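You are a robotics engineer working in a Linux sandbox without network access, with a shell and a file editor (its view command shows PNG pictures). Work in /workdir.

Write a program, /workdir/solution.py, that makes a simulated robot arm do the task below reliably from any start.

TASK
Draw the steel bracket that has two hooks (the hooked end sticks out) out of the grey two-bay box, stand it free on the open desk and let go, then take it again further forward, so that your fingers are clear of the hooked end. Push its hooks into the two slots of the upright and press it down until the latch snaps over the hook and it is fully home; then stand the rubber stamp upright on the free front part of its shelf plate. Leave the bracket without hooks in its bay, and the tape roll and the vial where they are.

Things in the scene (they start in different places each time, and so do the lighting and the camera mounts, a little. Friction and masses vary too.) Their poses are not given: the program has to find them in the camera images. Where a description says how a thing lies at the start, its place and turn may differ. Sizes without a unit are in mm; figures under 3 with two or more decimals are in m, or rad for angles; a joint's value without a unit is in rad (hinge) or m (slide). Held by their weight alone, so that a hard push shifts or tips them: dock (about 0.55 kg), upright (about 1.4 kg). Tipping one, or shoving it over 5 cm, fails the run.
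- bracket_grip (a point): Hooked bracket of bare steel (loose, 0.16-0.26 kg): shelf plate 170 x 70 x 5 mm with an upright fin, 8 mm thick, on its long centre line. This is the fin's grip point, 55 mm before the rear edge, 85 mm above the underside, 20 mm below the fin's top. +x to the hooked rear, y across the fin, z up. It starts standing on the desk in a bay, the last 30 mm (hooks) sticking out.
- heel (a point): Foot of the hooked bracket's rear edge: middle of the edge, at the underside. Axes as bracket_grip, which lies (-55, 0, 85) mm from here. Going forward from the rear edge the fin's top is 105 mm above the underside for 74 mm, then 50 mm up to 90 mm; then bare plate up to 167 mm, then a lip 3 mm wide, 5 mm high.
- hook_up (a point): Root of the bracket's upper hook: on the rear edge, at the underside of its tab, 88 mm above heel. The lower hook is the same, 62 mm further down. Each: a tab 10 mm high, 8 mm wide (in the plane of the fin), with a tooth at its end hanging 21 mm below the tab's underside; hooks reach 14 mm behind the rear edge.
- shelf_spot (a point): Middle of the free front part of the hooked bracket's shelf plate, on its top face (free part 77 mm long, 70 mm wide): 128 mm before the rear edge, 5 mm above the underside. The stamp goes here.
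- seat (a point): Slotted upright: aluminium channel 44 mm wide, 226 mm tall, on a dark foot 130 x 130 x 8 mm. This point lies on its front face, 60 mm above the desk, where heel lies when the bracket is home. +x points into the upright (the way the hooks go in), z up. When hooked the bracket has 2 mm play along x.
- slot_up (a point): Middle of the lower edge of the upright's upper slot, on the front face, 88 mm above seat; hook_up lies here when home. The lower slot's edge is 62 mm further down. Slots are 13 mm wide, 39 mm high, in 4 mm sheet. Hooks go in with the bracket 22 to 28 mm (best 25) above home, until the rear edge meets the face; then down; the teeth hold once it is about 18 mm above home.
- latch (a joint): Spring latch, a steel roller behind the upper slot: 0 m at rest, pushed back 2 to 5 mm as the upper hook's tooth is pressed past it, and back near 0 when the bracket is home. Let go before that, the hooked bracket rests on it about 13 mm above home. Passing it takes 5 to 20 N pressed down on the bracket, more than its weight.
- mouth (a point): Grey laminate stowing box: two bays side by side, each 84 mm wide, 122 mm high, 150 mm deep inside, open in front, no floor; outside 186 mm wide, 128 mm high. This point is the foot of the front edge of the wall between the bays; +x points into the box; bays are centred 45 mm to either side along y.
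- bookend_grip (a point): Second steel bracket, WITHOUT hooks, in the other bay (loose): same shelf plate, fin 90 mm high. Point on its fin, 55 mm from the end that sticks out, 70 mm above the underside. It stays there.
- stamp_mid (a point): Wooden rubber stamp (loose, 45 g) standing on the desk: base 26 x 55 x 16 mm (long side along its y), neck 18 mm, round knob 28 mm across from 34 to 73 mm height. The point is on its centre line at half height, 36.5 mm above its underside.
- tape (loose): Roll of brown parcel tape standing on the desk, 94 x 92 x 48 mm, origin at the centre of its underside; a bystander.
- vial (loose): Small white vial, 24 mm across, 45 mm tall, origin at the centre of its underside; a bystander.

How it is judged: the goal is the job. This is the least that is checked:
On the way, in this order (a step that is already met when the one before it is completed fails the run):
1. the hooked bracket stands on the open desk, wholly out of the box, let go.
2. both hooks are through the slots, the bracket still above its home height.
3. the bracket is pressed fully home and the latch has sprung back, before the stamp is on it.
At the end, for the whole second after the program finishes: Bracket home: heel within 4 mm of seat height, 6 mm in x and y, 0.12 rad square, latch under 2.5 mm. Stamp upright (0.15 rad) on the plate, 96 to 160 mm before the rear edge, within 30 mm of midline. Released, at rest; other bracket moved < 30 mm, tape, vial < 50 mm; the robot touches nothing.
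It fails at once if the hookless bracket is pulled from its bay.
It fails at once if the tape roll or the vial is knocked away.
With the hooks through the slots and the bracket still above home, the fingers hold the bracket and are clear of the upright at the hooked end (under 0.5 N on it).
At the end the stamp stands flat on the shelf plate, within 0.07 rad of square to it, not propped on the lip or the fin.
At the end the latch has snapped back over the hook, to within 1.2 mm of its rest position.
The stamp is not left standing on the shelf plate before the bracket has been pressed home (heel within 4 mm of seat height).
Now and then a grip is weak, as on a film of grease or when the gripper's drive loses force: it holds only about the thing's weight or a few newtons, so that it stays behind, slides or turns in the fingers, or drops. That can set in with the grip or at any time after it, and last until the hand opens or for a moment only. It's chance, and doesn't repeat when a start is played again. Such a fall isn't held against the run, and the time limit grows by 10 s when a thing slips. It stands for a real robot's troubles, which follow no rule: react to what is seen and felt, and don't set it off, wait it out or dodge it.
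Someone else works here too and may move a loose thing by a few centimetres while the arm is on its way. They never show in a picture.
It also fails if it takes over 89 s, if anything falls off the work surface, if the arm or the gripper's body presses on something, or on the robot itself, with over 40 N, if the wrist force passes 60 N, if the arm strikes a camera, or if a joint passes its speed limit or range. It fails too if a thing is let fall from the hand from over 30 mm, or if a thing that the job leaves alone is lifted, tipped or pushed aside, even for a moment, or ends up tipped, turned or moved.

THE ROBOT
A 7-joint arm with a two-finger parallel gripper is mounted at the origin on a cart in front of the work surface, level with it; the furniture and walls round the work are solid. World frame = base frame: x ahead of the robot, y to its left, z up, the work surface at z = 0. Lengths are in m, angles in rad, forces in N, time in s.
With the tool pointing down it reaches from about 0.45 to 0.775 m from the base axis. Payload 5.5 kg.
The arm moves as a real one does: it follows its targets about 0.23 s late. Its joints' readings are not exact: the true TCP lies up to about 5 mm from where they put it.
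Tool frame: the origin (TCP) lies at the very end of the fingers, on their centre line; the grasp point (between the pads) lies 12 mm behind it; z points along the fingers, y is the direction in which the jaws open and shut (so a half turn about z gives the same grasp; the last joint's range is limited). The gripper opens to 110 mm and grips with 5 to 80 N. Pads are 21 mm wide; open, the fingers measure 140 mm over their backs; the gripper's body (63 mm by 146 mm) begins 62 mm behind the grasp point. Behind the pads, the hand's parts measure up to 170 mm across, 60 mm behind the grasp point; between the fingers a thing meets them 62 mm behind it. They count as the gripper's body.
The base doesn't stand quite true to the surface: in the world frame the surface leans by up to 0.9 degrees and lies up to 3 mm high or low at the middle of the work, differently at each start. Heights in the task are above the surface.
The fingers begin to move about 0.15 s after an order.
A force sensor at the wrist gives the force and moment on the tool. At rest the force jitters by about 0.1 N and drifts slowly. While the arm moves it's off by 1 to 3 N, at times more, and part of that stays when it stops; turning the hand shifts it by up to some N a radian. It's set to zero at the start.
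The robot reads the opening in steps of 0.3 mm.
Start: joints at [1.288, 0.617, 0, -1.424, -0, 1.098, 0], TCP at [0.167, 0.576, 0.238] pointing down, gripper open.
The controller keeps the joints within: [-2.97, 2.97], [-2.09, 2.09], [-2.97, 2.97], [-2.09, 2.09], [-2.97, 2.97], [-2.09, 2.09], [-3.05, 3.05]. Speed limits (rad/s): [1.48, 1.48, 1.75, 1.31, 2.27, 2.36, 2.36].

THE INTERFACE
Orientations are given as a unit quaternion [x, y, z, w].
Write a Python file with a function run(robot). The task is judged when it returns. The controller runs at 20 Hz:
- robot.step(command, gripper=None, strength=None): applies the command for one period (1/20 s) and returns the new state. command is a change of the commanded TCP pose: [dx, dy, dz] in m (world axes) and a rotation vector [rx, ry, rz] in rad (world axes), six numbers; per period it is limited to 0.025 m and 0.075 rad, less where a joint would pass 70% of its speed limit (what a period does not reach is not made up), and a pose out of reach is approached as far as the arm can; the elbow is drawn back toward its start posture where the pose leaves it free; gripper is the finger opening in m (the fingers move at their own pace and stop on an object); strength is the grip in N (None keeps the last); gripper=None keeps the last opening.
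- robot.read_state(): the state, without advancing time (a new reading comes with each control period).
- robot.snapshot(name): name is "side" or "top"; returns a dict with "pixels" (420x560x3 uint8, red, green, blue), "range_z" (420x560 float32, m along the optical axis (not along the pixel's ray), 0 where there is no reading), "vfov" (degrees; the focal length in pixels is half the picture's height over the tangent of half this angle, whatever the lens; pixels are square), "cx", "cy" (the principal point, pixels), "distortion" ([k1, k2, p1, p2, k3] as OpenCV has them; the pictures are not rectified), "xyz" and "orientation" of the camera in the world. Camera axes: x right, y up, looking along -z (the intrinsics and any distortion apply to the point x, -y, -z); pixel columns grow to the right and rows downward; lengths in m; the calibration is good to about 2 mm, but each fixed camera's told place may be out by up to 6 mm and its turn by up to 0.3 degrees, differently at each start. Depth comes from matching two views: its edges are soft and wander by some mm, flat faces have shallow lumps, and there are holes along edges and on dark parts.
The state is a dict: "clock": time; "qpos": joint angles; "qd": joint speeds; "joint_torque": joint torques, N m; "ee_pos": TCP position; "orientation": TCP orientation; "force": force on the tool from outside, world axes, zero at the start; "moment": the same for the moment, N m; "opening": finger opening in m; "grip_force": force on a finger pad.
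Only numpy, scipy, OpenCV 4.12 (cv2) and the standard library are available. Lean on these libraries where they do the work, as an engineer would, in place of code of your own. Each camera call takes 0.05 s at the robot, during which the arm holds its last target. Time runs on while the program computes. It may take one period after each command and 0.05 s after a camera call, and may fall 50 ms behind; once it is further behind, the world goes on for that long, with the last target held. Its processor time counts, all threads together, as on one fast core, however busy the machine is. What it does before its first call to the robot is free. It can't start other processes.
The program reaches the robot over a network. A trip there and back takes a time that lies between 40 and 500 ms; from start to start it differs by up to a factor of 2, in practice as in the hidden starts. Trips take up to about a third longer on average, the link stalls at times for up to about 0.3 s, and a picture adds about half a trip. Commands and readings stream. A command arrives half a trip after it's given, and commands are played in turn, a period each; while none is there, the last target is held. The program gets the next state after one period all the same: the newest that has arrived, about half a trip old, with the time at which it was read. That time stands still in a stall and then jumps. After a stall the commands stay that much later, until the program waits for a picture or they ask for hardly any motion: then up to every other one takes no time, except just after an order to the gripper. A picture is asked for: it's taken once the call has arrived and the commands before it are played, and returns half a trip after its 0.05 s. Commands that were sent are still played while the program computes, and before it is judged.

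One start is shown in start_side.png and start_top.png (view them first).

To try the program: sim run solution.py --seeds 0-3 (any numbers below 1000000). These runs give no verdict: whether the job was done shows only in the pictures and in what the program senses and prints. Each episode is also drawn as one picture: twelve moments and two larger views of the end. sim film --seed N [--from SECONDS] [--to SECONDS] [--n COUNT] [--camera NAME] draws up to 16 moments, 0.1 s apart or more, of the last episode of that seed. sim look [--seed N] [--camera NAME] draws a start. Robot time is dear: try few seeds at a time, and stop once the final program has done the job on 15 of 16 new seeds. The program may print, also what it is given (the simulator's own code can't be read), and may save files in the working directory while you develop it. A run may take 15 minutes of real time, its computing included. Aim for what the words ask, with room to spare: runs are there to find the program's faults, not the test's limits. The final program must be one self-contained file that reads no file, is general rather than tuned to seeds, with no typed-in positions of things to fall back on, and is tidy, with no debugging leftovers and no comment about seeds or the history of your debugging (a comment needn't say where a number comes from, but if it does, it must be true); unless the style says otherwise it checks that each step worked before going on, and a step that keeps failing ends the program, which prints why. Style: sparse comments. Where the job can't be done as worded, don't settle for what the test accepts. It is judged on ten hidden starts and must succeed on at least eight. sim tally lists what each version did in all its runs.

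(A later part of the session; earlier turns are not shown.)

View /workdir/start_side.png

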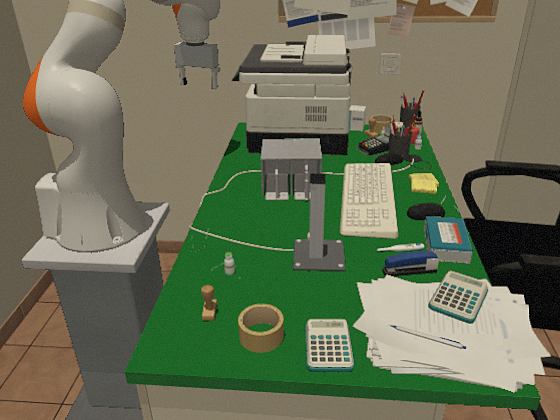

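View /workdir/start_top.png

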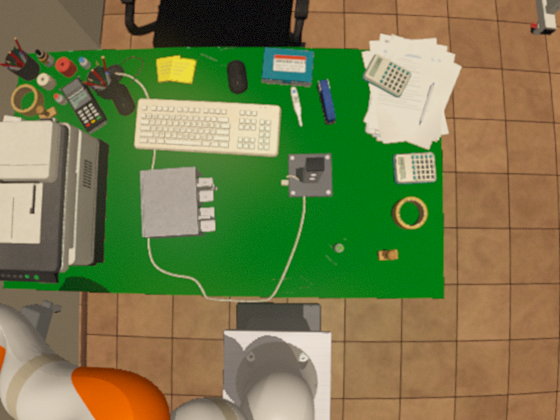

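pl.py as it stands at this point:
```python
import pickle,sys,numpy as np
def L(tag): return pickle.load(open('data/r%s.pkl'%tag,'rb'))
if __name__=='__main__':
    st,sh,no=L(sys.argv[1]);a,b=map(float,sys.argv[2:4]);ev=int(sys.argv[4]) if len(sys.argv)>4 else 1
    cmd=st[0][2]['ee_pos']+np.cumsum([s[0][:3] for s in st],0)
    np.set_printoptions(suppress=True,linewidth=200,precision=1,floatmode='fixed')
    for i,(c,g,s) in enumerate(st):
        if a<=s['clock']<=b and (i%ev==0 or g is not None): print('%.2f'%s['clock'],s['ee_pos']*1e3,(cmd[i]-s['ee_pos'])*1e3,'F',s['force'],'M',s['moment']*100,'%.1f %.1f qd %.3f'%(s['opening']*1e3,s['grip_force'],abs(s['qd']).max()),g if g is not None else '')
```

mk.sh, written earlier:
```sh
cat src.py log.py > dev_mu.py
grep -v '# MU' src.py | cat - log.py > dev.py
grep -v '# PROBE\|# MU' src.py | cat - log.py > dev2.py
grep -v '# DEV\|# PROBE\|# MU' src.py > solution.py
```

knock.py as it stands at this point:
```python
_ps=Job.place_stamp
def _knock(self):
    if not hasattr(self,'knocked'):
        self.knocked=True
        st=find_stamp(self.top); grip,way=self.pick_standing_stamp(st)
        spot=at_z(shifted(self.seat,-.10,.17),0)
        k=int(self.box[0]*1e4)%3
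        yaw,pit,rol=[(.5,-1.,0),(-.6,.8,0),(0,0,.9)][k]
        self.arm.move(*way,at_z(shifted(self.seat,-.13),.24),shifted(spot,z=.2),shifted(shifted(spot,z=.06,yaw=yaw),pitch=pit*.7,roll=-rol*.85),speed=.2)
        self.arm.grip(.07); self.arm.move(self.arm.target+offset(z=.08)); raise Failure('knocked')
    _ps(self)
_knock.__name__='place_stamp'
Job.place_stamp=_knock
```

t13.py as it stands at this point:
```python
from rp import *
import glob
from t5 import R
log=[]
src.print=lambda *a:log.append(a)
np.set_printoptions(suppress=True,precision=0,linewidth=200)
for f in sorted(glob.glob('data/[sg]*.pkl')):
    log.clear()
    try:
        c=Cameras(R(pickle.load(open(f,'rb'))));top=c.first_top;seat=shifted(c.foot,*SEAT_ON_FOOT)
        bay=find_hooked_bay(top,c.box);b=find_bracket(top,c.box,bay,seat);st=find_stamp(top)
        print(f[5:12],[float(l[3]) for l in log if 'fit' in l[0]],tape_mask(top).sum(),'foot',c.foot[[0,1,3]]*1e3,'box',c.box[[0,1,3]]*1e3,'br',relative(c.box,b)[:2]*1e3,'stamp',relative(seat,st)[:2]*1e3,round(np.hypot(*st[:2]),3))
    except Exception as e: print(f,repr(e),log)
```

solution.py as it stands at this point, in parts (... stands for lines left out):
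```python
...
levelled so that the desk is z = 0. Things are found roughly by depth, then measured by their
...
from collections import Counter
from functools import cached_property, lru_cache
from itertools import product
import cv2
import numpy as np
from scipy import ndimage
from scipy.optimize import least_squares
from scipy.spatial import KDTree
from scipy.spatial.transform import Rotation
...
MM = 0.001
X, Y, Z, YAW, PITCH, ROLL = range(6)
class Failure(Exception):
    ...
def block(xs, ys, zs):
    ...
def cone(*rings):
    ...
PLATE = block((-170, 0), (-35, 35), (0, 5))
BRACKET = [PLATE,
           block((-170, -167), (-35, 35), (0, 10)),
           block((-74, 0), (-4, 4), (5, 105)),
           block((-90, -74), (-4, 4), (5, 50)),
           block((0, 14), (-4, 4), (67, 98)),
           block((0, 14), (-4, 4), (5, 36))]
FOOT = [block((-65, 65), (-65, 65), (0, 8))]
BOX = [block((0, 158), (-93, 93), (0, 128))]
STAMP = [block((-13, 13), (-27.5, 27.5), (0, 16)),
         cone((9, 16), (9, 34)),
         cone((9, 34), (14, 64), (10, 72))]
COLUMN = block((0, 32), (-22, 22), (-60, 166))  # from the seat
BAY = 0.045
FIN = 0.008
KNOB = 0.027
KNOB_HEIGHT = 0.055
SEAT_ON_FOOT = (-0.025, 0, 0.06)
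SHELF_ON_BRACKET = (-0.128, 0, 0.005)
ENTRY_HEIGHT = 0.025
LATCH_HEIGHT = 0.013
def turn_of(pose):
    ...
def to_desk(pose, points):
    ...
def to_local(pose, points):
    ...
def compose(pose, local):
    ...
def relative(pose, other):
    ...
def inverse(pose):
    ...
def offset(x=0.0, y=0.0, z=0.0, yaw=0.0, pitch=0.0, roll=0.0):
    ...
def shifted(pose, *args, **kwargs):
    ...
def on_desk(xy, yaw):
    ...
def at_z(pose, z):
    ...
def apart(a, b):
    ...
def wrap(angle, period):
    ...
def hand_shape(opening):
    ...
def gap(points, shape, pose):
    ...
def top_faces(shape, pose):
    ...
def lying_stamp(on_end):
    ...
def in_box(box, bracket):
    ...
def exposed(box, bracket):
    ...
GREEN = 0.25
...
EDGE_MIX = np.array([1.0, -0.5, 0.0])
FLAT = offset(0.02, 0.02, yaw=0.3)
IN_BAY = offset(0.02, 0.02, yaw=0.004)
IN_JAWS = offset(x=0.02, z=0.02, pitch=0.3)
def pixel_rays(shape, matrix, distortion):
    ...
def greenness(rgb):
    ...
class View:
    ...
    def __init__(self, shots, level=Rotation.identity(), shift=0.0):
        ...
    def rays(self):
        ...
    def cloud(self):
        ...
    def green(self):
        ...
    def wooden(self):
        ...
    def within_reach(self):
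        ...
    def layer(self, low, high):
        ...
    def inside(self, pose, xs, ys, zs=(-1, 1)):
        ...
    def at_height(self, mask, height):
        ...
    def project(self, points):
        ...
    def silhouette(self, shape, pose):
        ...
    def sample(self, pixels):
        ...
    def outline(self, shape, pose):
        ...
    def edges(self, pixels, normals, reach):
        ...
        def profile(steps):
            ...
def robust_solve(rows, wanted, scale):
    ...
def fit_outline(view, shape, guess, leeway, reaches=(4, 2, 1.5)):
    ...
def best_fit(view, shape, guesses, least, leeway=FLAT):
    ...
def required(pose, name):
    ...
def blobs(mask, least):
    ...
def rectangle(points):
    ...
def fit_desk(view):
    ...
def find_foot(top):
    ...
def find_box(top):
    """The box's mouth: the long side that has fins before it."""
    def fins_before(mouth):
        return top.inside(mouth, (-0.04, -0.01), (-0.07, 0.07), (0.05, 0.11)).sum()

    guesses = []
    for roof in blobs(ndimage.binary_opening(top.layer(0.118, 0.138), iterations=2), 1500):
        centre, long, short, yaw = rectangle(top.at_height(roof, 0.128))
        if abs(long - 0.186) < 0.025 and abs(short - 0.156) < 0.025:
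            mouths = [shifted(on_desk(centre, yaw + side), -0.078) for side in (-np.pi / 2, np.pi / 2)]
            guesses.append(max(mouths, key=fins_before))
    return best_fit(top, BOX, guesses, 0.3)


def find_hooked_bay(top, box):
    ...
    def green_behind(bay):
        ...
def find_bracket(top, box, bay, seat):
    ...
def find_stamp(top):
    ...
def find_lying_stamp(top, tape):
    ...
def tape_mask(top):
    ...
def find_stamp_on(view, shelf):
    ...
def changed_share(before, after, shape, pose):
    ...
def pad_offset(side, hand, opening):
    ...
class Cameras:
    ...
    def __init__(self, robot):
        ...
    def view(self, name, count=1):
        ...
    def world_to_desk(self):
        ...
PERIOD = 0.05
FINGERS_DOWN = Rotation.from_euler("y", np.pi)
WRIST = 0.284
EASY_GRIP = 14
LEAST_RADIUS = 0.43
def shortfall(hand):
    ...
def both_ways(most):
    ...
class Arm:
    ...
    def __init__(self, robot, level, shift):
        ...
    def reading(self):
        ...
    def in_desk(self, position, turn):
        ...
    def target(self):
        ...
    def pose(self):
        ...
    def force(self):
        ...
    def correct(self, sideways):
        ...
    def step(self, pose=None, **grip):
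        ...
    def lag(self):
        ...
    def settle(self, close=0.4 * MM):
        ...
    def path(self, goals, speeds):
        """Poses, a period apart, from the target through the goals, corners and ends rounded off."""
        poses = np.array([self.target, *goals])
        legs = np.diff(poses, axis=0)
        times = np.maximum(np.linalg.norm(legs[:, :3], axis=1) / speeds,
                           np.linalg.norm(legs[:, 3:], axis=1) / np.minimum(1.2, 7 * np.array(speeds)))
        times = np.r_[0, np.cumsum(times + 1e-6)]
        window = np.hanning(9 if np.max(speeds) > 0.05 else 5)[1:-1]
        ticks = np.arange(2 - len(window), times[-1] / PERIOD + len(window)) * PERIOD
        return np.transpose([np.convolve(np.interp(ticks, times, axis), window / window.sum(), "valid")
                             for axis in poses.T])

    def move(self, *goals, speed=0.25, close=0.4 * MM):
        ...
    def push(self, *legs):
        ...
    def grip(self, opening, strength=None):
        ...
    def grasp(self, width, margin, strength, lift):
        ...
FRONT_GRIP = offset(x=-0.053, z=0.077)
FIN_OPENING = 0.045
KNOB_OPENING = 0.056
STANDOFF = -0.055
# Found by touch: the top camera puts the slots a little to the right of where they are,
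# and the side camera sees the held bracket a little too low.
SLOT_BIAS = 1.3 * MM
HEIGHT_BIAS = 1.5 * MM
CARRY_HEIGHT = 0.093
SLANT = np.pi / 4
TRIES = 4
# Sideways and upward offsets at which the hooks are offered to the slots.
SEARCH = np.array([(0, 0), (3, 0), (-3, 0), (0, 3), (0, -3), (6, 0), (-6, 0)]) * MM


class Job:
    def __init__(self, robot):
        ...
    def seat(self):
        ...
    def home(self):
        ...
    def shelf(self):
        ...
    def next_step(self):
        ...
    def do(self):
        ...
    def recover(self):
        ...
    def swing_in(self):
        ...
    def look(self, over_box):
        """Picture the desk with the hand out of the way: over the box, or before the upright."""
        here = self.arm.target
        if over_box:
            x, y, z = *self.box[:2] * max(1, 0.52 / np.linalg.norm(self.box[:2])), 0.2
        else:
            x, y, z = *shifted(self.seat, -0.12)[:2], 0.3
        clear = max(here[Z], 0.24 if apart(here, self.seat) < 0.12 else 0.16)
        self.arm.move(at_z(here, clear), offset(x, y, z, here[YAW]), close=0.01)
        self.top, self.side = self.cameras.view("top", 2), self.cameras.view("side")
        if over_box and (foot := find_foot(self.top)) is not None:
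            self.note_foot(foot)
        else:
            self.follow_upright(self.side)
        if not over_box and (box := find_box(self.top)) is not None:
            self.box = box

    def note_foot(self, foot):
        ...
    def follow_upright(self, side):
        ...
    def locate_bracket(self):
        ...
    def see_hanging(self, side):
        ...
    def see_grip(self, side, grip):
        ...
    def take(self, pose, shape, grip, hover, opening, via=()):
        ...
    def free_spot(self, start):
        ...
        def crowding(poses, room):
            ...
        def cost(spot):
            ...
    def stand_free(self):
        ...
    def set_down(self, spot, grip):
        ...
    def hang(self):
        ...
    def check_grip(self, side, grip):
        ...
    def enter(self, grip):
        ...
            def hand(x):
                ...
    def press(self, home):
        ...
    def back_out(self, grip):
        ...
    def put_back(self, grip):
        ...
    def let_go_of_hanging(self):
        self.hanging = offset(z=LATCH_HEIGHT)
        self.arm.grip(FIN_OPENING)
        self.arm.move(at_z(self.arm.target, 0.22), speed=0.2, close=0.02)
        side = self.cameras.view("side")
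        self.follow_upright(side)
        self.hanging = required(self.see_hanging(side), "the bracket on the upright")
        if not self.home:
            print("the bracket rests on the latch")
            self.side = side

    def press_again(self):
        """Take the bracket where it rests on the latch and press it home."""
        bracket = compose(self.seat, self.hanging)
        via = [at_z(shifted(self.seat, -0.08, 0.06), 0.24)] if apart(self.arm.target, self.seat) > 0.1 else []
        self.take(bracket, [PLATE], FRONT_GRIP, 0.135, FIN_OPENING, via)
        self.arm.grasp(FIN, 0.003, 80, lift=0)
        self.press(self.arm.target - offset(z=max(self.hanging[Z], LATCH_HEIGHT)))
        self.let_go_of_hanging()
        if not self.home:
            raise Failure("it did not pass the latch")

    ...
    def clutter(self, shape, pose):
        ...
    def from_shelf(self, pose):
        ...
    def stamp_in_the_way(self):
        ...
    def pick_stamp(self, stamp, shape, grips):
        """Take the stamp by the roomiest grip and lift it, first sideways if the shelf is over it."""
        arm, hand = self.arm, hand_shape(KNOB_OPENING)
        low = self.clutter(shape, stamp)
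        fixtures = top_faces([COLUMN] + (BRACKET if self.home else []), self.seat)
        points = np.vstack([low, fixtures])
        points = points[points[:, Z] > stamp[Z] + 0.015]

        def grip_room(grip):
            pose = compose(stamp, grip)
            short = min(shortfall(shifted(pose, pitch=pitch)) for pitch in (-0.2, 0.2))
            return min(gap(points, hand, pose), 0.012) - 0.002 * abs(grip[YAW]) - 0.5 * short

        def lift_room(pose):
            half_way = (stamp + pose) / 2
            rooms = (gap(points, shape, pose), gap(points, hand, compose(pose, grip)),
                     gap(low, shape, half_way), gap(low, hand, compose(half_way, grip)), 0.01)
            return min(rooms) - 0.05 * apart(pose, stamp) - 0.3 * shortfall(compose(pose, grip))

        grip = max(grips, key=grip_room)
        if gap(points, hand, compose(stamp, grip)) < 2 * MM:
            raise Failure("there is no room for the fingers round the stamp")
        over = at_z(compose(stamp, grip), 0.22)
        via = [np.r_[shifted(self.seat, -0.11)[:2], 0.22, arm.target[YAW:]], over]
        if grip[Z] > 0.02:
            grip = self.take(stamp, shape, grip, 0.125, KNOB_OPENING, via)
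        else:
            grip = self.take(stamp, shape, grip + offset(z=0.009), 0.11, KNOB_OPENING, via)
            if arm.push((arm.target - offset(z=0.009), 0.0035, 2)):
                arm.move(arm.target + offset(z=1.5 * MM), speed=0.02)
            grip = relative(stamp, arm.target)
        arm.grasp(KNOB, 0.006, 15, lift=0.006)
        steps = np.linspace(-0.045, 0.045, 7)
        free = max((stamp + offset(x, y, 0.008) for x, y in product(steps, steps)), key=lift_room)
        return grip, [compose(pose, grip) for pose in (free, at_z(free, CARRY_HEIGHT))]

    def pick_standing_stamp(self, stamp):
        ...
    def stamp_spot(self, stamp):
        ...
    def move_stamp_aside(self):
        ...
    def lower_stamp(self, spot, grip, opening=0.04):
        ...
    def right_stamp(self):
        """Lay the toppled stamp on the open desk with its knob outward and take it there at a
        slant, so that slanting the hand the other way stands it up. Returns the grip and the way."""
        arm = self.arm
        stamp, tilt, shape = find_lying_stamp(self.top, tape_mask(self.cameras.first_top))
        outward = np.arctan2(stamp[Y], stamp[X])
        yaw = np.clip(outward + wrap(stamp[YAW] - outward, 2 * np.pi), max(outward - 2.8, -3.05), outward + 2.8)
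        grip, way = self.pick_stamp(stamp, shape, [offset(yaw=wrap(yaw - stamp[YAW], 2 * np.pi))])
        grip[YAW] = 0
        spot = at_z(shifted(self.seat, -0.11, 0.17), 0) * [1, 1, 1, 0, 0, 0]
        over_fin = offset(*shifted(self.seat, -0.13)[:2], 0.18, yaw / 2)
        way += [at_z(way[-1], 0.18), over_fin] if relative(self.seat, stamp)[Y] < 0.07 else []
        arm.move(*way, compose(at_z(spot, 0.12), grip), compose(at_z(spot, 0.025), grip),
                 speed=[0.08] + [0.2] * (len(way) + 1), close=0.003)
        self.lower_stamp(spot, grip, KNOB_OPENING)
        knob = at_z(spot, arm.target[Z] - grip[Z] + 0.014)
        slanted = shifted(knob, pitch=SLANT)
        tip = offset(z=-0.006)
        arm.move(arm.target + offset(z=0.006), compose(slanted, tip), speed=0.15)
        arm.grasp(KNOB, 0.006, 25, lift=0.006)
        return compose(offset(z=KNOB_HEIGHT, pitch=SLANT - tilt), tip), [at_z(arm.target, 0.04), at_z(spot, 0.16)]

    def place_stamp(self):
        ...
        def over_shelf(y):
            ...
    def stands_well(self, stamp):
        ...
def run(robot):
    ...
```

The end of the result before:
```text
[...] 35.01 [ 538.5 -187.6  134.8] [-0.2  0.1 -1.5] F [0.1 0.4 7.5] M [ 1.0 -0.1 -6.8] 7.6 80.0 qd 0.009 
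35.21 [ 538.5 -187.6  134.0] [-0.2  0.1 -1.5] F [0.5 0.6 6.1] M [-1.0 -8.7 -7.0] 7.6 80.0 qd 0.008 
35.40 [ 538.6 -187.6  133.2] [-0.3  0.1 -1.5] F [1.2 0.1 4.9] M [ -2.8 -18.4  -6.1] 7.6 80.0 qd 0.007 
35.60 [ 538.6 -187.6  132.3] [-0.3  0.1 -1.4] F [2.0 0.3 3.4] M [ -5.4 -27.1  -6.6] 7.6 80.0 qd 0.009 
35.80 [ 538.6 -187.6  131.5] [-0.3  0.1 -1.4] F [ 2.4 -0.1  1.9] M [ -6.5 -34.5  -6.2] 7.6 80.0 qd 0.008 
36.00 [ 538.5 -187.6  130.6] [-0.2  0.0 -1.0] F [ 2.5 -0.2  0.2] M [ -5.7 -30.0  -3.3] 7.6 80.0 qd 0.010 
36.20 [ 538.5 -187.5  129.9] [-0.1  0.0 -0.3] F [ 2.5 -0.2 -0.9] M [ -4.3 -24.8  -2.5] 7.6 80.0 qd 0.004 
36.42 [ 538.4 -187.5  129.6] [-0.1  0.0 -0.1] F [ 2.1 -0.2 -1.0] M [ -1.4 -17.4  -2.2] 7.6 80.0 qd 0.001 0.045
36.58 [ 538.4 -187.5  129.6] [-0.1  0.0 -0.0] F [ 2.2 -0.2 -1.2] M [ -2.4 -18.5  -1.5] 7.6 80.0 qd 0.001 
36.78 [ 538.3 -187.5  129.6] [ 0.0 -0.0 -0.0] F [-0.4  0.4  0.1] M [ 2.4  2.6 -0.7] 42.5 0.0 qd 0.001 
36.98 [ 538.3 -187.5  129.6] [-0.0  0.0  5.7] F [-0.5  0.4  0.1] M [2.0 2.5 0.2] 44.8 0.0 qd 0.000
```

```bash
cd /workdir; python3 - <<'E'
s=open('src.py').read()
def rep(a,b):
    global s
    assert s.count(a)==1,(s.count(a),a)
    s=s.replace(a,b)
rep('''    """The box's mouth: the long side that has fins before it."""
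    def fins_before(mouth):
        return top.inside(mouth, (-0.04, -0.01), (-0.07, 0.07), (0.05, 0.11)).sum()
''','''    """The box's mouth: the long side that has steel standing before it."""
    def steel_before(mouth):
        print("   steel", np.sum(top.inside(mouth, (-0.035, -0.01), (-0.08, 0.08), (-0.01, 0.11)) & ~top.green))  # DEV
        return np.sum(top.inside(mouth, (-0.035, -0.01), (-0.08, 0.08), (-0.01, 0.11)) & ~top.green)
''')
rep("key=fins_before","key=steel_before")
rep("-0.078) for side","-0.079) for side")
rep('''        if not over_box and (box := find_box(self.top)) is not None:''','''        if not over_box and (box := find_box(self.top)) is not None and apart(box, self.box) < 0.08:''')
open('src.py','w').write(s)
E
cat > knock.py <<'E'
_ps=Job.place_stamp
def _knock(self):
    if not hasattr(self,'knocked'):
        self.knocked=True
        st=find_stamp(self.top); grip,way=self.pick_standing_stamp(st)
        k={5028:0,4834:1,5247:2}.get(int(self.box[0]*1e4+.5),0); k=K
        spot=at_z(shifted(self.seat,-.12,.2),0)*[1,1,1,0,0,0]
        if k==2: spot[0]=.63
        yaw,pit,rol=[(-1.2,1.05,0),(1.2,0,-1.05),(0,-1.,0)][k]
        self.arm.move(*way,at_z(shifted(self.seat,-.13),.24),shifted(spot,z=.2,yaw=yaw),shifted(spot,z=.075 if k==1 else .045,yaw=yaw,pitch=pit,roll=rol),speed=.25)
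        self.arm.grip(.09); self.arm.move(self.arm.target+offset(z=.06),shifted(spot,z=.2)); raise Failure('knocked')
    _ps(self)
_knock.__name__='place_stamp'
Job.place_stamp=_knock
E
sh mk.sh; sed -i "s/tape_mask(top).sum(),/[int(l[1]) for l in log if 'steel' in l[0]],/" t13.py; python3 t13.py | grep -o '\] \[[0-9, ]*\] foot' | tr '\n' ' '; for k in 0 1 2; do (cat dev_k.py; echo K=$k) > dev_k$k.py; sim run dev_k$k.py --seeds $((14+k)) | grep -v ' fit \|follow\|foot\|change\|steel' > o$k.txt & done; wait; cat o0.txt o1.txt o2.txt
```

```text
] [343, 19] foot ] [335, 21] foot ] [358, 32] foot ] [35, 376] foot ] [373, 34] foot ] [364, 24] foot ] [362, 29] foot ] [67, 358] foot ] [353, 43] foot ] [354, 31] foot ] [34, 353] foot ] [35, 385] foot ] [41, 363] foot ] [365, 19] foot ] [363, 25] foot ] [35, 346] foot ] [364, 14] foot ] [348, 48] foot ] [387, 36] foot ] [32, 354] foot ] [357, 30] foot ] [19, 370] foot ] [370, 11] foot ] [34, 368] foot ] [55, 362] foot ] [25, 363] foot ] [365, 40] foot ] [26, 353] foot ] [38, 366] foot ] [378, 34] foot ] [383, 33] foot ] [359, 26] foot seed 14: stopped at 44.83 s: the arm or the gripper's body pressed on something with over 40 N (arm wrist2 on bracket_c2) (44.83 s, 0.26 s of it while the program computed)
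  peaks (forces smoothed over 0.04 s; joint_speed as a share of its limit): {'wrist_N': 24.57, 'joint_speed': 0.67}
  printed:
      0.7 seat [605.9, -108.8, 60.0, 147.1, 0.0, 0.0] box [538.6, 236.7, 0.0, 1660.6, 0.0, 0.0] bracket [585.6, 212.9, 0.0, -1482.7, 0.0, 0.0]
      3.2 == stand free
      3.2 spot [549.8, 64.8, 0.0, 147.1, 0.0, 0.0]
      5.0    pads 0.5 21.8
     15.1 set down True [0.1, 0.1, -0.3, 0.1, -0.2, 0.0]
     17.2 miss [8.5, 6.6, -0.0, 11.4, 0.2, -0.0] 0.0031413612565445027
     17.2 == hang
     24.8 slip [0.2, -0.0, 0.3, -0.0, -2.9, -0.0]
     29.4 enter 0.0 0.0 True -0.9946620201935299
     34.1 press True [0.0, -0.0, -0.8, -0.0, 0.0, -0.0]
     35.4 hanging [0.0, -0.0, 0.0, -0.0, -23.7, 0.0]
     35.4 == place stamp
     35.4 stamp [483.8, -341.8, 0.0, 43.3, 0.0, 0.0] grip [0.0, 0.0, 50.0, 0.0, 0.0, 0.0] 0.02172652848842803
     41.2 escape [0.0, 0.0, 8.0, 0.0, 0.0, 0.0]
    log 35411
seed 14 drawn, picture: /workdir/pics/film_53_14.png
1 run
seed 15: ran (70.98 s, 0.2 s of it while the program computed)
  peaks (forces smoothed over 0.04 s; joint_speed as a share of its limit): {'wrist_N': 30.07, 'joint_speed': 0.7}
  printed:
      0.7 seat [591.0, -90.1, 60.0, -180.0, 0.0, 0.0] box [468.9, 198.3, 0.0, 1505.2, 0.0, 0.0] bracket [512.5, 167.8, 0.0, -1633.3, 0.0, 0.0]
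      3.2 == stand free
      3.2 spot [609.8, 69.1, 0.0, -180.0, 0.0, 0.0]
      5.0    pads 5.0 43.9
     16.2 set down True [0.8, 0.5, -0.5, 0.2, -1.7, 0.7]
     18.9 miss [2.6, 7.2, -0.0, 10.7, 1.7, -0.7] 0.00798175598631699
     18.9 == hang
     26.3 slip [-0.4, -0.0, 0.9, 0.0, -2.7, -0.0]
     30.9 enter 0.0 0.0 True -1.2434554068904096
     35.5 press True [0.0, 0.0, -0.4, 0.0, 0.0, 0.0]
     36.7 hanging [-0.5, 0.0, -0.3, -0.0, -17.5, -0.0]
     36.7 == place stamp
     36.7 stamp [403.5, -217.4, 0.0, -26.6, 0.0, 0.0] grip [0.0, 0.0, 50.0, 0.0, 0.0, 0.0] 0.06114250813260307
     42.4 escape [0.0, 0.0, 8.0, 0.0, 0.0, 0.0]
     46.6 miss [5.5, -44.4, 12.4, 3.7, 28.3, 438.3]
     48.0 miss [20.1, -17.9, -13.4, 2.7, 41.9, 208.6]
     49.2 miss [25.5, -2.7, -19.7, 0.2, 26.1, 36.7]
     49.2 place stamp: the arm cannot reach its goal
     52.1 miss [-5.7, -42.8, -43.4, -16.4, 35.3, -455.9]
     53.1 == place stamp
     53.1 stamp [565.8, 134.6, 0.0, 1164.2, 0.0, 0.0] grip [0.0, 0.0, 50.0, 0.0, 0.0, 0.0] 0.0
     53.1 place stamp: there is no room for the fingers round the stamp
     54.0 == place stamp
     54.0 stamp [566.0, 133.7, 0.0, 1166.8, 0.0, 0.0] grip [0.0, 0.0, 50.0, -142.8, 0.0, 0.0] 0.012665077648544059
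     58.1 miss [-0.2, -2.7, -2.7, -1.0, 3.5, -26.1]
     62.1 escape [0.0, 0.0, 8.0, 0.0, 0.0, 0.0]
     67.9 lowered True [0.0, -0.0, -0.9, 0.0, 0.0, -0.0]
     69.4 placed [0.8, -16.1, -0.0, 0.0, 0.0, 0.0]
     69.4 done: the bracket is home and the stamp stands on it
    log 36386
seed 15 drawn, picture: /workdir/pics/film_52_15.png
1 run
seed 16: stopped at 89.00 s: out of time (89.0 s, 0.48 s of it while the program computed)
  peaks (forces smoothed over 0.04 s; joint_speed as a share of its limit): {'wrist_N': 26.12, 'joint_speed': 0.7}; upsets: ['upright was moved 20 mm at 11.6 s']
  printed:
      0.7 seat [616.9, -204.9, 60.0, -63.4, 0.0, 0.0] box [555.1, 295.7, 0.0, 1709.9, 0.0, 0.0] bracket [603.4, 272.7, 0.0, -1430.9, 0.0, 0.0]
      3.1 == stand free
      3.1 spot [542.3, 40.3, 0.0, -63.4, 0.0, 0.0]
      5.0    pads 3.0 58.2
     14.9 set down True [0.3, 0.1, -0.4, 0.0, -0.6, 0.1]
     17.4 miss [-2.1, -1.3, 0.0, 14.0, 0.6, -0.1] 0.009297520661157025
     17.4 == hang
     25.5 slip [0.8, -0.0, 1.7, -0.0, -3.7, 0.0]
     30.1 enter 0.0 0.0 True -1.1833315538026168
     34.7 press True [0.0, -0.0, -0.8, 0.0, 0.0, 0.0]
     36.1 hanging [-1.2, -0.0, -0.4, -0.0, -19.7, 0.0]
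     36.1 == place stamp
     36.1 stamp [533.3, -338.9, 0.0, 313.7, 0.0, 0.0] grip [0.0, 0.0, 50.0, 0.0, 0.0, 0.0] 0.046238829040496345
     41.9 escape [0.0, 0.0, 8.0, 0.0, 0.0, 0.0]
     46.1 miss [29.3, -0.3, 17.0, -0.2, 234.4, -0.3]
     47.5 miss [1.8, -0.0, 0.8, -0.1, 14.5, -0.0]
     50.9 miss [5.9, 0.1, -25.3, -0.1, -221.6, 0.1]
     52.0 place stamp: knocked
     53.8 == place stamp
     53.8 lying [[0.84, -3.07, 1.57], [0.8, -3.07, 1.57], [0.8, -3.08, 1.57], [0.66, -3.07, 1.8], [0.63, -3.06, 1.8], [0.57, 2.94, 1.8]]
     53.8 stamp [607.8, 1.2, 0.0, -3070.1, 0.0, 0.0] grip [0.0, 0.0, 0.0, 272.1, 0.0, 0.0] 0.010300055971540269
     67.0 escape [0.0, 15.0, 8.0, 0.0, 0.0, 0.0]
     73.7 lowered True [0.0, -0.0, 0.6, 0.0, 0.0, 0.0]
     76.1 miss [1.2, -0.1, -0.2, -0.1, -98.7, -0.2]
     82.0 miss [-19.8, -0.8, -19.3, 1.5, 177.7, -0.2]
     86.0 lowered True [0.0, 0.0, 8.1, 0.0, 0.0, 0.0]
     87.5 placed [18.7, 1.9, 0.0, 0.0, 0.0, 0.0]
     87.5 place stamp: the stamp is off its spot
    log 36491
seed 16 drawn, picture: /workdir/pics/film_54_16.png
1 run
```

```bash
cd /workdir; python3 pl.py 36491 53.5 88 10 | cut -c1-118; sim film --seed 16 --from 64 --to 88 --n 16
```

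```text
54.61 [551.8 299.9 199.4] [ -7.6   0.1 -10.4] F [-1.0  0.5  0.3] M [3.6 5.4 3.5] 90.0 0.0 qd 0.001 0.056
54.76 [551.8 299.9 199.4] [ -8.0  -7.1 -10.1] F [-1.0  0.4  0.1] M [3.5 5.6 2.6] 90.0 0.0 qd 0.002 
55.26 [549.8 245.5 202.1] [-11.8 -70.2  -7.1] F [-0.7  1.2 -1.3] M [8.4 4.6 3.2] 56.0 0.0 qd 0.350 
55.76 [544.2 124.1 208.0] [-12.3 -73.5  -7.0] F [-1.7  0.3 -0.3] M [3.8 6.0 3.0] 56.0 0.0 qd 0.447 
56.26 [538.0  -0.4 213.9] [-12.3 -73.7  -6.9] F [-1.0  0.8 -1.0] M [4.1 6.7 3.0] 56.0 0.0 qd 0.483 
56.76 [ 531.9 -124.9  219.9] [-11.0 -64.3  -7.2] F [ 0.4  0.2 -0.3] M [3.8 4.5 1.2] 56.0 0.0 qd 0.464 
57.26 [ 534.6 -177.7  223.1] [  1.8  22.7 -10.4] F [-1.7 -0.6  0.5] M [1.9 7.1 3.2] 56.0 0.0 qd 1.106 
57.76 [ 551.0 -137.2  222.9] [  2.3  26.1 -10.6] F [-0.1  1.1 -0.6] M [8.3 5.5 3.7] 56.0 0.0 qd 1.273 
58.26 [567.8 -93.4 222.5] [  2.2  26.2 -10.6] F [-1.0  1.7  1.3] M [7.5 3.3 1.9] 56.0 0.0 qd 1.282 
58.76 [584.6 -49.5 222.2] [  2.2  26.2 -10.6] F [-0.2  1.8 -0.5] M [7.5 1.5 1.0] 56.0 0.0 qd 1.287 
59.26 [601.3  -6.5 219.4] [ -3.2  12.0 -50.1] F [1.1 2.8 1.3] M [10.4 -1.2 -0.0] 56.0 0.0 qd 1.044 
59.76 [606.1   4.8 134.6] [ -8.0   0.2 -33.2] F [ 0.7  1.6 -2.7] M [ 9.4 -0.3 -0.6] 56.0 0.0 qd 0.293 
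60.41 [605.7   4.9 111.9] [ -7.6   0.1 -11.0] F [0.7 1.2 0.0] M [ 7.5 -1.5  0.2] 56.0 0.0 qd 0.053 
60.91 [605.8   4.8 102.5] [ -7.7   0.0 -25.8] F [ 0.7  0.8 -0.6] M [ 7.8 -0.5 -0.4] 56.0 0.0 qd 0.094 
61.41 [605.8   4.5  75.9] [ -7.7   0.0 -26.7] F [0.1 1.0 0.2] M [ 7.6 -1.4  0.0] 56.0 0.0 qd 0.096 
61.91 [605.8   4.3  48.4] [ -7.7  -0.0 -26.7] F [0.1 0.7 0.6] M [ 6.4  0.3 -0.4] 56.0 0.0 qd 0.091 
62.41 [605.7   4.1  21.3] [ -7.6   0.0 -20.8] F [ 0.2  1.2 -0.7] M [ 6.8 -0.8 -0.5] 56.0 0.0 qd 0.075 
62.91 [605.8   4.1  11.1] [ -7.6   0.1 -10.7] F [0.6 1.3 0.0] M [ 7.2 -0.5 -0.3] 56.0 0.0 qd 0.040 
63.41 [605.8   4.1  10.4] [ -7.6   0.1 -11.6] F [0.5 1.1 0.0] M [ 7.0 -0.7 -0.5] 56.0 0.0 qd 0.035 
63.91 [605.8   4.0   8.7] [ -7.6   0.1 -11.6] F [ 0.7  1.1 -0.1] M [ 8.1 -0.9  0.6] 56.0 0.0 qd 0.029 
64.41 [605.8   4.0   7.0] [ -7.6   0.1 -11.6] F [ 0.4  1.4 -0.0] M [ 7.5 -0.9 -0.8] 56.0 0.0 qd 0.023 
64.91 [605.8   4.0   5.2] [ -7.6   0.1 -11.6] F [0.5 1.3 0.3] M [ 7.3 -0.8 -0.6] 56.0 0.0 qd 0.019 
65.41 [605.8   4.0   3.5] [ -7.6   0.1 -11.6] F [ 0.5  1.4 -0.1] M [ 8.3 -0.7 -0.3] 56.0 0.0 qd 0.016 
65.86 [605.8   4.0   2.0] [ -7.6   0.1 -10.6] F [ 0.2  1.6 -0.1] M [ 8.1  0.8 -0.8] 56.0 0.0 qd 0.013 0.0
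65.91 [605.8   4.0   2.0] [ -7.6   0.1 -10.6] F [ 0.3  1.5 -0.1] M [ 8.8  0.7 -1.1] 56.0 0.0 qd 0.014 
66.41 [605.8   4.0   1.8] [ -7.7   0.1 -10.0] F [0.4 1.4 0.1] M [ 5.7 -2.2 -0.4] 26.7 15.0 qd 0.011 
66.91 [605.8   4.0   6.0] [-7.6  0.1 -8.6] F [ 0.4  1.2 -0.1] M [ 8.2  0.7 -0.4] 26.7 15.0 qd 0.025 
67.41 [605.7   6.6   8.2] [-7.7 12.7 13.5] F [ 0.8  0.9 -1.1] M [ 4.6  1.3 -0.6] 26.7 15.0 qd 0.054 
67.91 [605.9  19.0  62.8] [-13.5  -3.1  23.7] F [1.5 1.3 0.5] M [ 7.6  0.0 -0.6] 26.7 15.0 qd 0.291 
68.41 [595.3  12.4  98.0] [-17.8  -7.2  -5.6] F [ 0.3  1.3 -1.0] M [7.3 1.8 1.1] 26.7 15.0 qd 1.017 
68.91 [580.4   1.8 104.4] [-17.9  -7.2  -6.2] F [-0.2  2.2 -0.7] M [8.3 3.4 1.8] 26.7 15.0 qd 1.077 
69.41 [565.4  -8.8 110.3] [-18.0  -7.3  -6.3] F [-0.6  0.5 -1.0] M [5.9 4.7 2.4] 26.7 15.0 qd 1.103 
69.91 [550.5 -19.5 116.2] [-18.0  -7.3  -6.3] F [0.0 0.6 0.1] M [4.7 5.2 3.1] 26.7 15.0 qd 1.126 
70.41 [537.6 -29.0 109.3] [ -9.5  -1.4 -68.2] F [-1.7  1.4  1.2] M [2.7 6.7 4.5] 26.7 15.0 qd 0.462 
70.91 [535.9 -30.5  35.7] [ -7.7  -0.1 -19.0] F [-1.0  0.6 -2.0] M [3.3 5.4 2.7] 26.7 15.0 qd 0.164 
71.41 [535.8 -30.7  26.6] [ -7.6   0.0 -16.0] F [-0.7  0.5  0.2] M [4.5 3.6 2.3] 26.7 15.0 qd 0.110 
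71.91 [535.8 -30.8  18.0] [ -7.6   0.0 -17.3] F [-1.2  0.5 -0.9] M [3.0 4.8 2.4] 26.7 15.0 qd 0.091 
72.41 [535.8 -30.9   8.7] [ -7.6   0.0 -13.2] F [-1.0  0.4 -0.5] M [3.9 4.7 4.1] 26.7 15.0 qd 0.081 
72.91 [535.8 -30.9   5.0] [ -7.6   0.1 -12.5] F [-1.1  0.4 -0.2] M [4.6 4.5 3.1] 26.7 15.0 qd 0.071 
73.41 [535.9 -30.9   2.1] [-7.7  0.1 -9.9] F [-0.1  0.7  1.1] M [10.3 -7.8  0.4] 26.7 15.0 qd 0.060 
73.71 [535.8 -30.9   2.2] [ -7.7   0.1 -10.0] F [-0.7  0.8  0.6] M [10.2  6.4  0.9] 26.7 15.0 qd 0.057 0.056
73.91 [535.8 -30.9   2.6] [ -7.7   0.1 -10.3] F [-0.9  0.7  0.6] M [7.6 6.5 1.3] 26.7 15.0 qd 0.053 
74.41 [535.7 -30.9   2.8] [-8.2  0.1 -4.3] F [-1.3  0.6 -0.1] M [4.3 6.2 3.3] 56.0 0.0 qd 0.048 
74.91 [534.9 -31.3   8.0] [-10.2   0.5  -6.7] F [-0.8  0.3  0.3] M [  4.7 -32.2   2.4] 56.0 0.0 qd 1.260 
75.41 [532.9 -31.1  10.3] [-8.9  0.3 -8.3] F [-0.3  0.6 -0.2] M [  3.9 -85.7   2.2] 56.0 0.0 qd 0.541 
75.91 [532.3 -31.0  11.4] [-8.4  0.2 -9.4] F [-1.1  0.6  0.6] M [  6.9 -87.4   1.8] 56.0 0.0 qd 0.034 
76.41 [532.3 -31.0  11.5] [-9.0  0.3 -8.6] F [-1.3  0.7  1.0] M [  5.9 -86.2   2.6] 56.0 0.0 qd 0.083 
76.91 [531.6 -30.9  12.2] [-8.4  0.2 -9.2] F [-1.1  0.5  0.5] M [  6.1 -96.6   2.5] 56.0 0.0 qd 0.076 
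77.06 [531.6 -30.9  12.4] [-8.4  0.2 -9.4] F [-1.3  0.5  0.7] M [  6.1 -97.5   1.7] 56.0 0.0 qd 0.021 0.0
77.41 [531.6 -30.9  12.4] [-8.4  0.2 -9.4] F [-1.3  0.9  0.8] M [  9.0 -95.0  -0.7] 26.4 25.1 qd 0.017 
77.91 [531.5 -30.8  13.2] [-8.3  0.2 -4.2] F [-1.2  0.5  0.2] M [   6.2 -106.2    2.3] 26.1 25.0 qd 0.024 
78.41 [531.6 -30.8  18.3] [-8.4  0.3 -1.1] F [-1.2  0.5  0.2] M [   5.2 -105.8    1.8] 26.1 25.0 qd 0.010 
78.91 [532.0 -30.7  41.9] [-6.9  0.7 46.5] F [ 0.1 -0.3 -0.9] M [   4.8 -105.8    2.6] 26.1 25.0 qd 0.594 
79.41 [535.5 -30.4 102.9] [-10.5  -8.3  48.0] F [-2.0  1.4  0.3] M [  6.5 -53.3   2.6] 26.1 25.0 qd 1.022 
79.91 [531.0 -48.3 129.4] [-14.0 -21.0  15.6] F [-1.8  1.1  0.3] M [3.4 2.2 3.6] 26.1 25.0 qd 0.856 
80.41 [522.0 -79.4 122.9] [-13.0 -20.7  16.1] F [-1.0  1.4  0.1] M [32.7 30.4  3.3] 26.1 25.0 qd 1.405 
80.91 [ 513.4 -110.7  116.1] [-11.6 -38.3  18.8] F [-1.4  1.7 -1.0] M [80.0 18.4 -0.4] 26.1 25.0 qd 1.105 
81.33 [ 509.7 -164.3  116.6] [-10.6 -38.3  18.7] F [-0.1  1.0 -1.3] M [109.1   1.1  -0.2] 26.1 25.0 qd 0.358 
81.91 [ 507.2 -202.6  117.0] [-8.2 -0.1 18.3] F [-0.6  2.4 -0.4] M [119.0   6.4  -0.7] 26.1 25.0 qd 0.111 
82.41 [ 507.2 -203.0  117.8] [-7.9  0.3 40.6] F [-0.8  2.6 -0.7] M [115.7   4.3  -0.5] 26.1 25.0 qd 0.152 
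82.91 [ 507.3 -203.1  140.7] [-8.0  0.4 22.2] F [-1.0  1.2 -0.6] M [112.6  -0.1  -2.4] 26.1 25.0 qd 0.197 
83.70 [ 507.5 -203.9  144.7] [ -7.1 -13.7  18.4] F [-0.6  1.7 -1.1] M [118.9  -0.3  -1.3] 26.1 25.0 qd 0.108 
84.20 [ 509.4 -228.4  145.0] [-8.0 -2.2 18.1] F [-1.2  1.8 -0.2] M [130.2  13.5   8.3] 26.1 25.0 qd 0.163 
84.70 [ 509.6 -231.0  143.2] [-8.1  0.3 12.9] F [-0.6  2.5 -0.2] M [127.9  20.6   3.3] 26.1 25.0 qd 0.043 
85.20 [ 509.8 -231.0  133.8] [-8.1  0.3 12.3] F [-1.6  2.3 -0.3] M [128.4  21.2   0.7] 26.1 25.0 qd 0.049 
85.70 [ 510.1 -231.1  124.3] [-8.3  0.4 19.0] F [0.2 2.6 3.6] M [83.8 -3.1 16.1] 26.1 25.0 qd 0.037 
86.05 [ 510.0 -231.1  124.5] [-8.2  0.4 18.8] F [-0.5  1.2 -0.9] M [124.3  20.8   1.4] 26.1 25.0 qd 0.018 0.04
86.20 [ 510.0 -231.1  124.9] [-8.2  0.4 18.4] F [-0.6  1.2 -1.0] M [123.4  20.3   1.1] 26.1 25.0 qd 0.019 
86.70 [ 509.9 -231.1  127.5] [-8.1  0.6 45.8] F [-0.1  1.2 -2.1] M [116.5  16.5   2.6] 40.1 0.1 qd 0.100 
87.20 [ 510.4 -230.5  185.9] [-8.6  0.6 54.1] F [ 0.0  0.5 -1.9] M [109.7  17.5   0.6] 40.1 0.0 qd 0.336 
87.66 [ 510.0 -230.4  222.2] [-8.2  0.4 19.8] F [-0.6  0.4 -0.1] M [107.6  17.4  -1.2] 40.1 0.0 qd 0.037 0.045
87.86 [ 509.9 -230.4  223.4] [-8.2  0.4 18.5] F [-0.5  1.1 -0.3] M [108.3  16.3  -0.3] 42.5 0.0 qd 0.025 
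picture: /workdir/pics/part_2_16.png
```

View /workdir/pics/part_2_16.png

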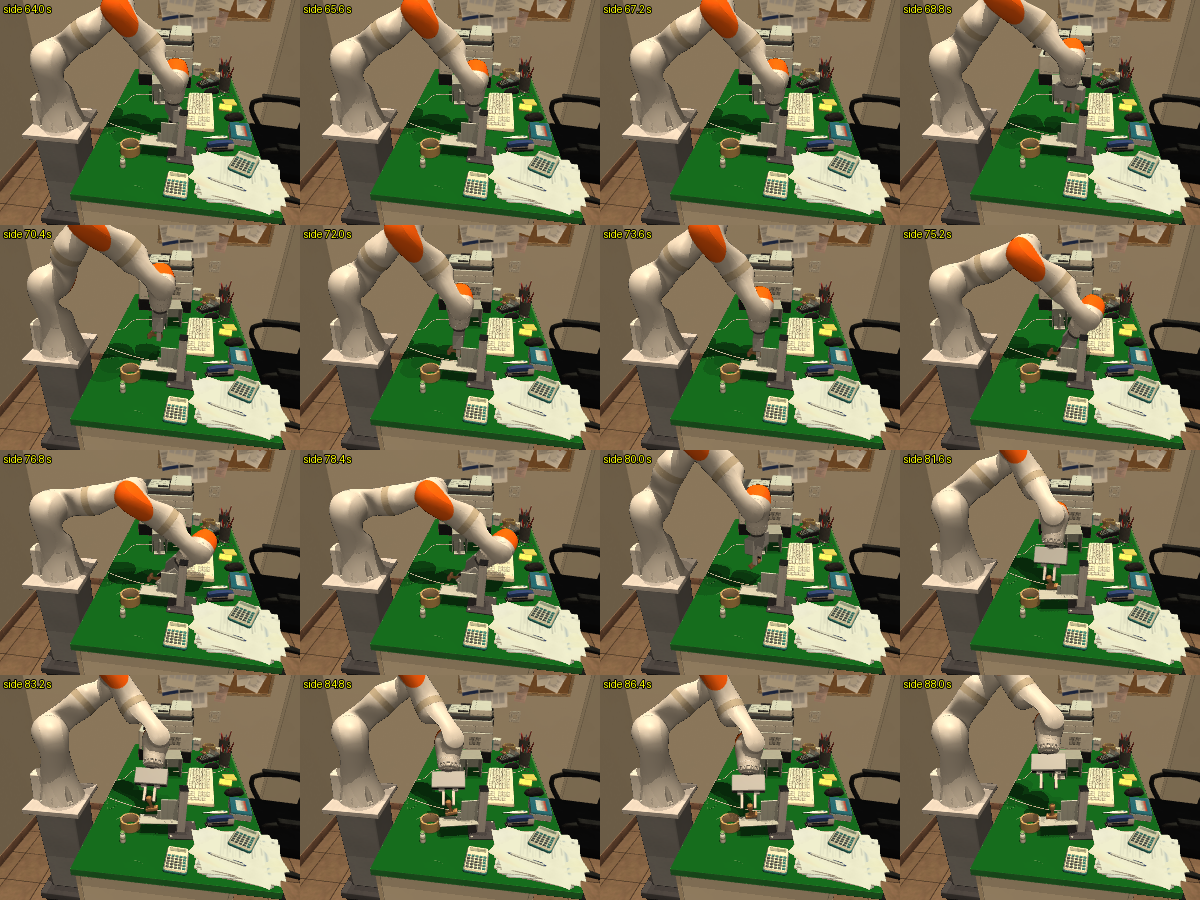

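```bash
cd /workdir; python3 - <<'E'
from pl import *
for i,n in L('36491')[2]:
    if n[0] in('follow','foot'): print(i/20,n)
s=open('src.py').read()
def rep(a,b):
    global s
    assert s.count(a)==1,(s.count(a),a)
    s=s.replace(a,b)
rep('''        times = np.maximum(np.linalg.norm(legs[:, :3], axis=1) / speeds,
                           np.linalg.norm(legs[:, 3:], axis=1) / np.minimum(1.2, 7 * np.array(speeds)))
''','''        # Tilting the hand swings the wrist, which asks far more of the joints than a turn does.
        travel = np.linalg.norm(legs[:, :3], axis=1) + 1.2 * WRIST * np.linalg.norm(legs[:, PITCH:], axis=1)
        times = np.maximum(travel / speeds, abs(legs[:, YAW]) / np.minimum(1.2, 7 * np.array(speeds)))
''')
rep('''        over = at_z(compose(stamp, grip), 0.22)
        via = [np.r_[shifted(self.seat, -0.11)[:2], 0.22, arm.target[YAW:]], over]
''','''        via = [at_z(arm.target, OVER_UPRIGHT), at_z(compose(stamp, grip), OVER_UPRIGHT)]
''')
rep("CARRY_HEIGHT = 0.093\n","CARRY_HEIGHT = 0.093\nOVER_UPRIGHT = 0.245\n")
rep("self.arm.move(at_z(self.arm.target, 0.22), speed=0.2, close=0.02)","self.arm.move(at_z(self.arm.target, OVER_UPRIGHT), speed=0.2, close=0.03)")
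rep("clear = max(here[Z], 0.24 if","clear = max(here[Z], OVER_UPRIGHT if")
rep("via = [at_z(shifted(self.seat, -0.08, 0.06), 0.24)] if apart(self.arm.target, self.seat) > 0.1 else []","via = [at_z(self.arm.target, OVER_UPRIGHT), at_z(compose(bracket, FRONT_GRIP), OVER_UPRIGHT)]")
rep("spot = at_z(shifted(self.seat, -0.11, 0.17), 0) * [1, 1, 1, 0, 0, 0]","spot = on_desk(shifted(self.seat, -0.13, 0.17), 0)")
rep("[at_z(arm.target, 0.04), at_z(spot, 0.16)]","[at_z(arm.target, 0.03), at_z(spot, 0.17)]")
open('src.py','w').write(s)
E
cat > knock.py <<'E'
_ps=Job.place_stamp
def _knock(self):
    if not hasattr(self,'knocked'):
        self.knocked=True
        st=find_stamp(self.top); grip,way=self.pick_standing_stamp(st)
        spot=on_desk(shifted(self.seat,-.12,.2),0)
        yaw,pit,rol,z=[(.4,1.05,0,.045),(1.57,0,.8,.075)][K]
        self.arm.move(*way,at_z(shifted(self.seat,-.13),.2),shifted(spot,z=.14,yaw=yaw),shifted(spot,z=z,yaw=yaw,pitch=pit,roll=rol),speed=.25)
        self.arm.grip(.09); self.arm.move(self.arm.target+offset(z=.06),shifted(spot,z=.15)); raise Failure('knocked')
    _ps(self)
_knock.__name__='place_stamp'
Job.place_stamp=_knock
E
sh mk.sh;for k in 0 1; do (cat dev_k.py; echo K=$k) > dev_k$k.py; sim run dev_k$k.py --seeds $((18+k)) | grep -v ' fit \|foot\|change\|steel' > o$k.txt & done; wait; cat o0.txt o1.txt
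```

```text
16.35 ['foot', [20.1, -2.6, 0.0, 5.0, 0.0, 0.0]]
21.2 ['follow', [-0.0, 0.0, 0.0, 1.1, 0.0, 0.0], np.float64(0.71)]
23.65 ['follow', [0.0, 0.1, 0.0, 0.9, 0.0, 0.0], np.float64(0.71)]
34.15 ['follow', [1.8, 0.2, 0.0, -4.5, 0.0, 0.0], np.float64(0.71)]
51.35 ['foot', [-0.2, -0.1, 0.0, 8.9, 0.0, 0.0]]
79.75 ['follow', [1.0, -3.2, 0.0, 160.4, 0.0, 0.0], np.float64(0.65)]
seed 18: ran (80.4 s, 0.53 s of it while the program computed)
  peaks (forces smoothed over 0.04 s; joint_speed as a share of its limit): {'wrist_N': 21.89, 'joint_speed': 0.61}; upsets: ['upright was moved 35 mm at 12.0 s']
  printed:
      0.6 seat [581.6, -151.2, 60.0, -165.8, 0.0, 0.0] box [479.9, 318.5, 0.0, 1601.3, 0.0, 0.0] bracket [524.6, 291.1, 0.0, -1542.3, 0.0, 0.0]
      3.2 == stand free
      3.2 spot [538.9, 18.1, 0.0, -165.8, 0.0, 0.0]
      5.2    pads 5.0 49.6
     15.1 set down True [0.1, 0.2, 1.2, 0.1, -0.3, 0.2]
     17.7 miss [4.2, 7.1, -0.0, 10.7, 0.3, -0.2] 0.0
     17.7 == hang
     23.2 follow [0.0, 0.1, 0.0, -0.2, 0.0, 0.0] 0.86
     25.3 follow [0.1, -0.6, 0.0, 5.5, 0.0, 0.0] 0.86
     25.3 slip [0.0, -0.0, 0.5, -0.0, 1.3, 0.0]
     30.0 enter 0.0 0.0 True -0.2153904380097217
     34.6 press True [0.0, -0.0, -0.4, -0.0, 0.0, 0.0]
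     36.0 follow [1.4, -1.0, 0.0, 7.4, 0.0, 0.0] 0.86
     36.0 hanging [0.1, -0.0, 1.1, 0.0, -13.4, -0.0]
     36.0 == place stamp
     36.0 stamp [377.2, -216.6, 0.0, -391.9, 0.0, 0.0] grip [0.0, 0.0, 50.0, 0.0, 0.0, 0.0] 0.05087471090191903
     41.6 escape [0.0, 0.0, 8.0, 0.0, 0.0, 0.0]
     49.0 place stamp: knocked
     50.7 == place stamp
     50.7 lying [[1.0, 0.39, 1.57], [1.0, 0.39, 1.57], [1.0, 0.39, 1.57], [0.58, -2.78, 1.8], [0.57, -2.74, 1.8], [0.51, 0.35, 1.8]]
     50.7 stamp [537.4, 96.0, 0.0, 390.5, 0.0, 0.0] grip [0.0, 0.0, 0.0, 0.0, 0.0, 0.0] 0.05460216972297695
     60.3 escape [0.0, 0.0, 8.0, 0.0, 0.0, 0.0]
     64.8 lowered True [0.0, 0.0, 0.2, 0.0, 0.0, 0.0]
     74.2 follow [-0.1, -0.0, 0.0, -1.5, 0.0, 0.0] 0.81
     77.4 lowered True [-0.0, 0.0, -1.6, 0.0, 0.0, 0.0]
     78.9 placed [-2.7, -6.7, -0.0, 0.0, 0.0, -0.0]
     78.9 done: the bracket is home and the stamp stands on it
    log 34072
seed 18 drawn, picture: /workdir/pics/film_55_18.png
1 run
seed 19: ran (67.8 s, 0.49 s of it while the program computed)
  peaks (forces smoothed over 0.04 s; joint_speed as a share of its limit): {'wrist_N': 17.63, 'joint_speed': 0.68}
  printed:
      0.7 seat [632.9, -82.7, 60.0, -176.2, 0.0, 0.0] box [490.3, 328.8, 0.0, 1589.6, 0.0, 0.0] bracket [535.1, 301.0, 0.0, -1553.2, 0.0, 0.0]
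      3.3 == stand free
      3.3 spot [611.7, 83.6, 0.0, -176.2, 0.0, 0.0]
      5.2    pads 6.500000000000001 27.0
     14.9 set down True [0.1, 0.1, 0.4, 0.0, -0.2, 0.1]
     17.6 miss [4.1, 5.5, -0.0, 8.7, 0.2, -0.1] 0.002188183807439825
     17.6 == hang
     23.0 follow [0.1, -0.0, 0.0, 0.5, 0.0, 0.0] 0.84
     25.2 follow [0.1, -0.0, 0.0, 0.6, 0.0, 0.0] 0.84
     25.2 slip [-0.0, 0.0, -0.8, -0.0, -0.9, 0.0]
     29.8 enter 0.0 0.0 True -1.1450123324157997
     34.4 press True [0.0, 0.0, -0.6, -0.0, -0.0, 0.0]
     35.6 follow [1.3, 0.1, 0.0, 2.1, 0.0, 0.0] 0.84
     35.6 hanging [0.1, -0.0, -1.3, -0.0, -16.0, 0.0]
     35.6 == place stamp
     35.6 stamp [415.3, -359.6, 0.0, -401.6, 0.0, 0.0] grip [0.0, 0.0, 50.0, 0.0, 0.0, 0.0] 0.03326907867154834
     41.6 escape [0.0, 0.0, 8.0, 0.0, 0.0, 0.0]
     50.0 miss [-0.0, 0.0, -0.3, 17.3, 13.1, 10.8]
     50.6 place stamp: knocked
     52.0 == place stamp
     52.0 stamp [497.9, 139.2, 0.0, -1469.5, 0.0, 0.0] grip [0.0, 0.0, 50.0, 0.0, 0.0, 0.0] 0.13302245240235588
     58.9 escape [0.0, 0.0, 8.0, 0.0, 0.0, 0.0]
     61.6 follow [-0.0, -0.1, 0.0, 0.5, 0.0, 0.0] 0.76
     64.8 lowered True [0.0, 0.0, -1.0, 0.0, -0.0, -0.0]
     66.3 placed [3.8, -7.7, 0.0, 0.0, 0.0, 0.0]
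     66.3 done: the bracket is home and the stamp stands on it
    log 35691
seed 19 drawn, picture: /workdir/pics/film_56_19.png
1 run
```

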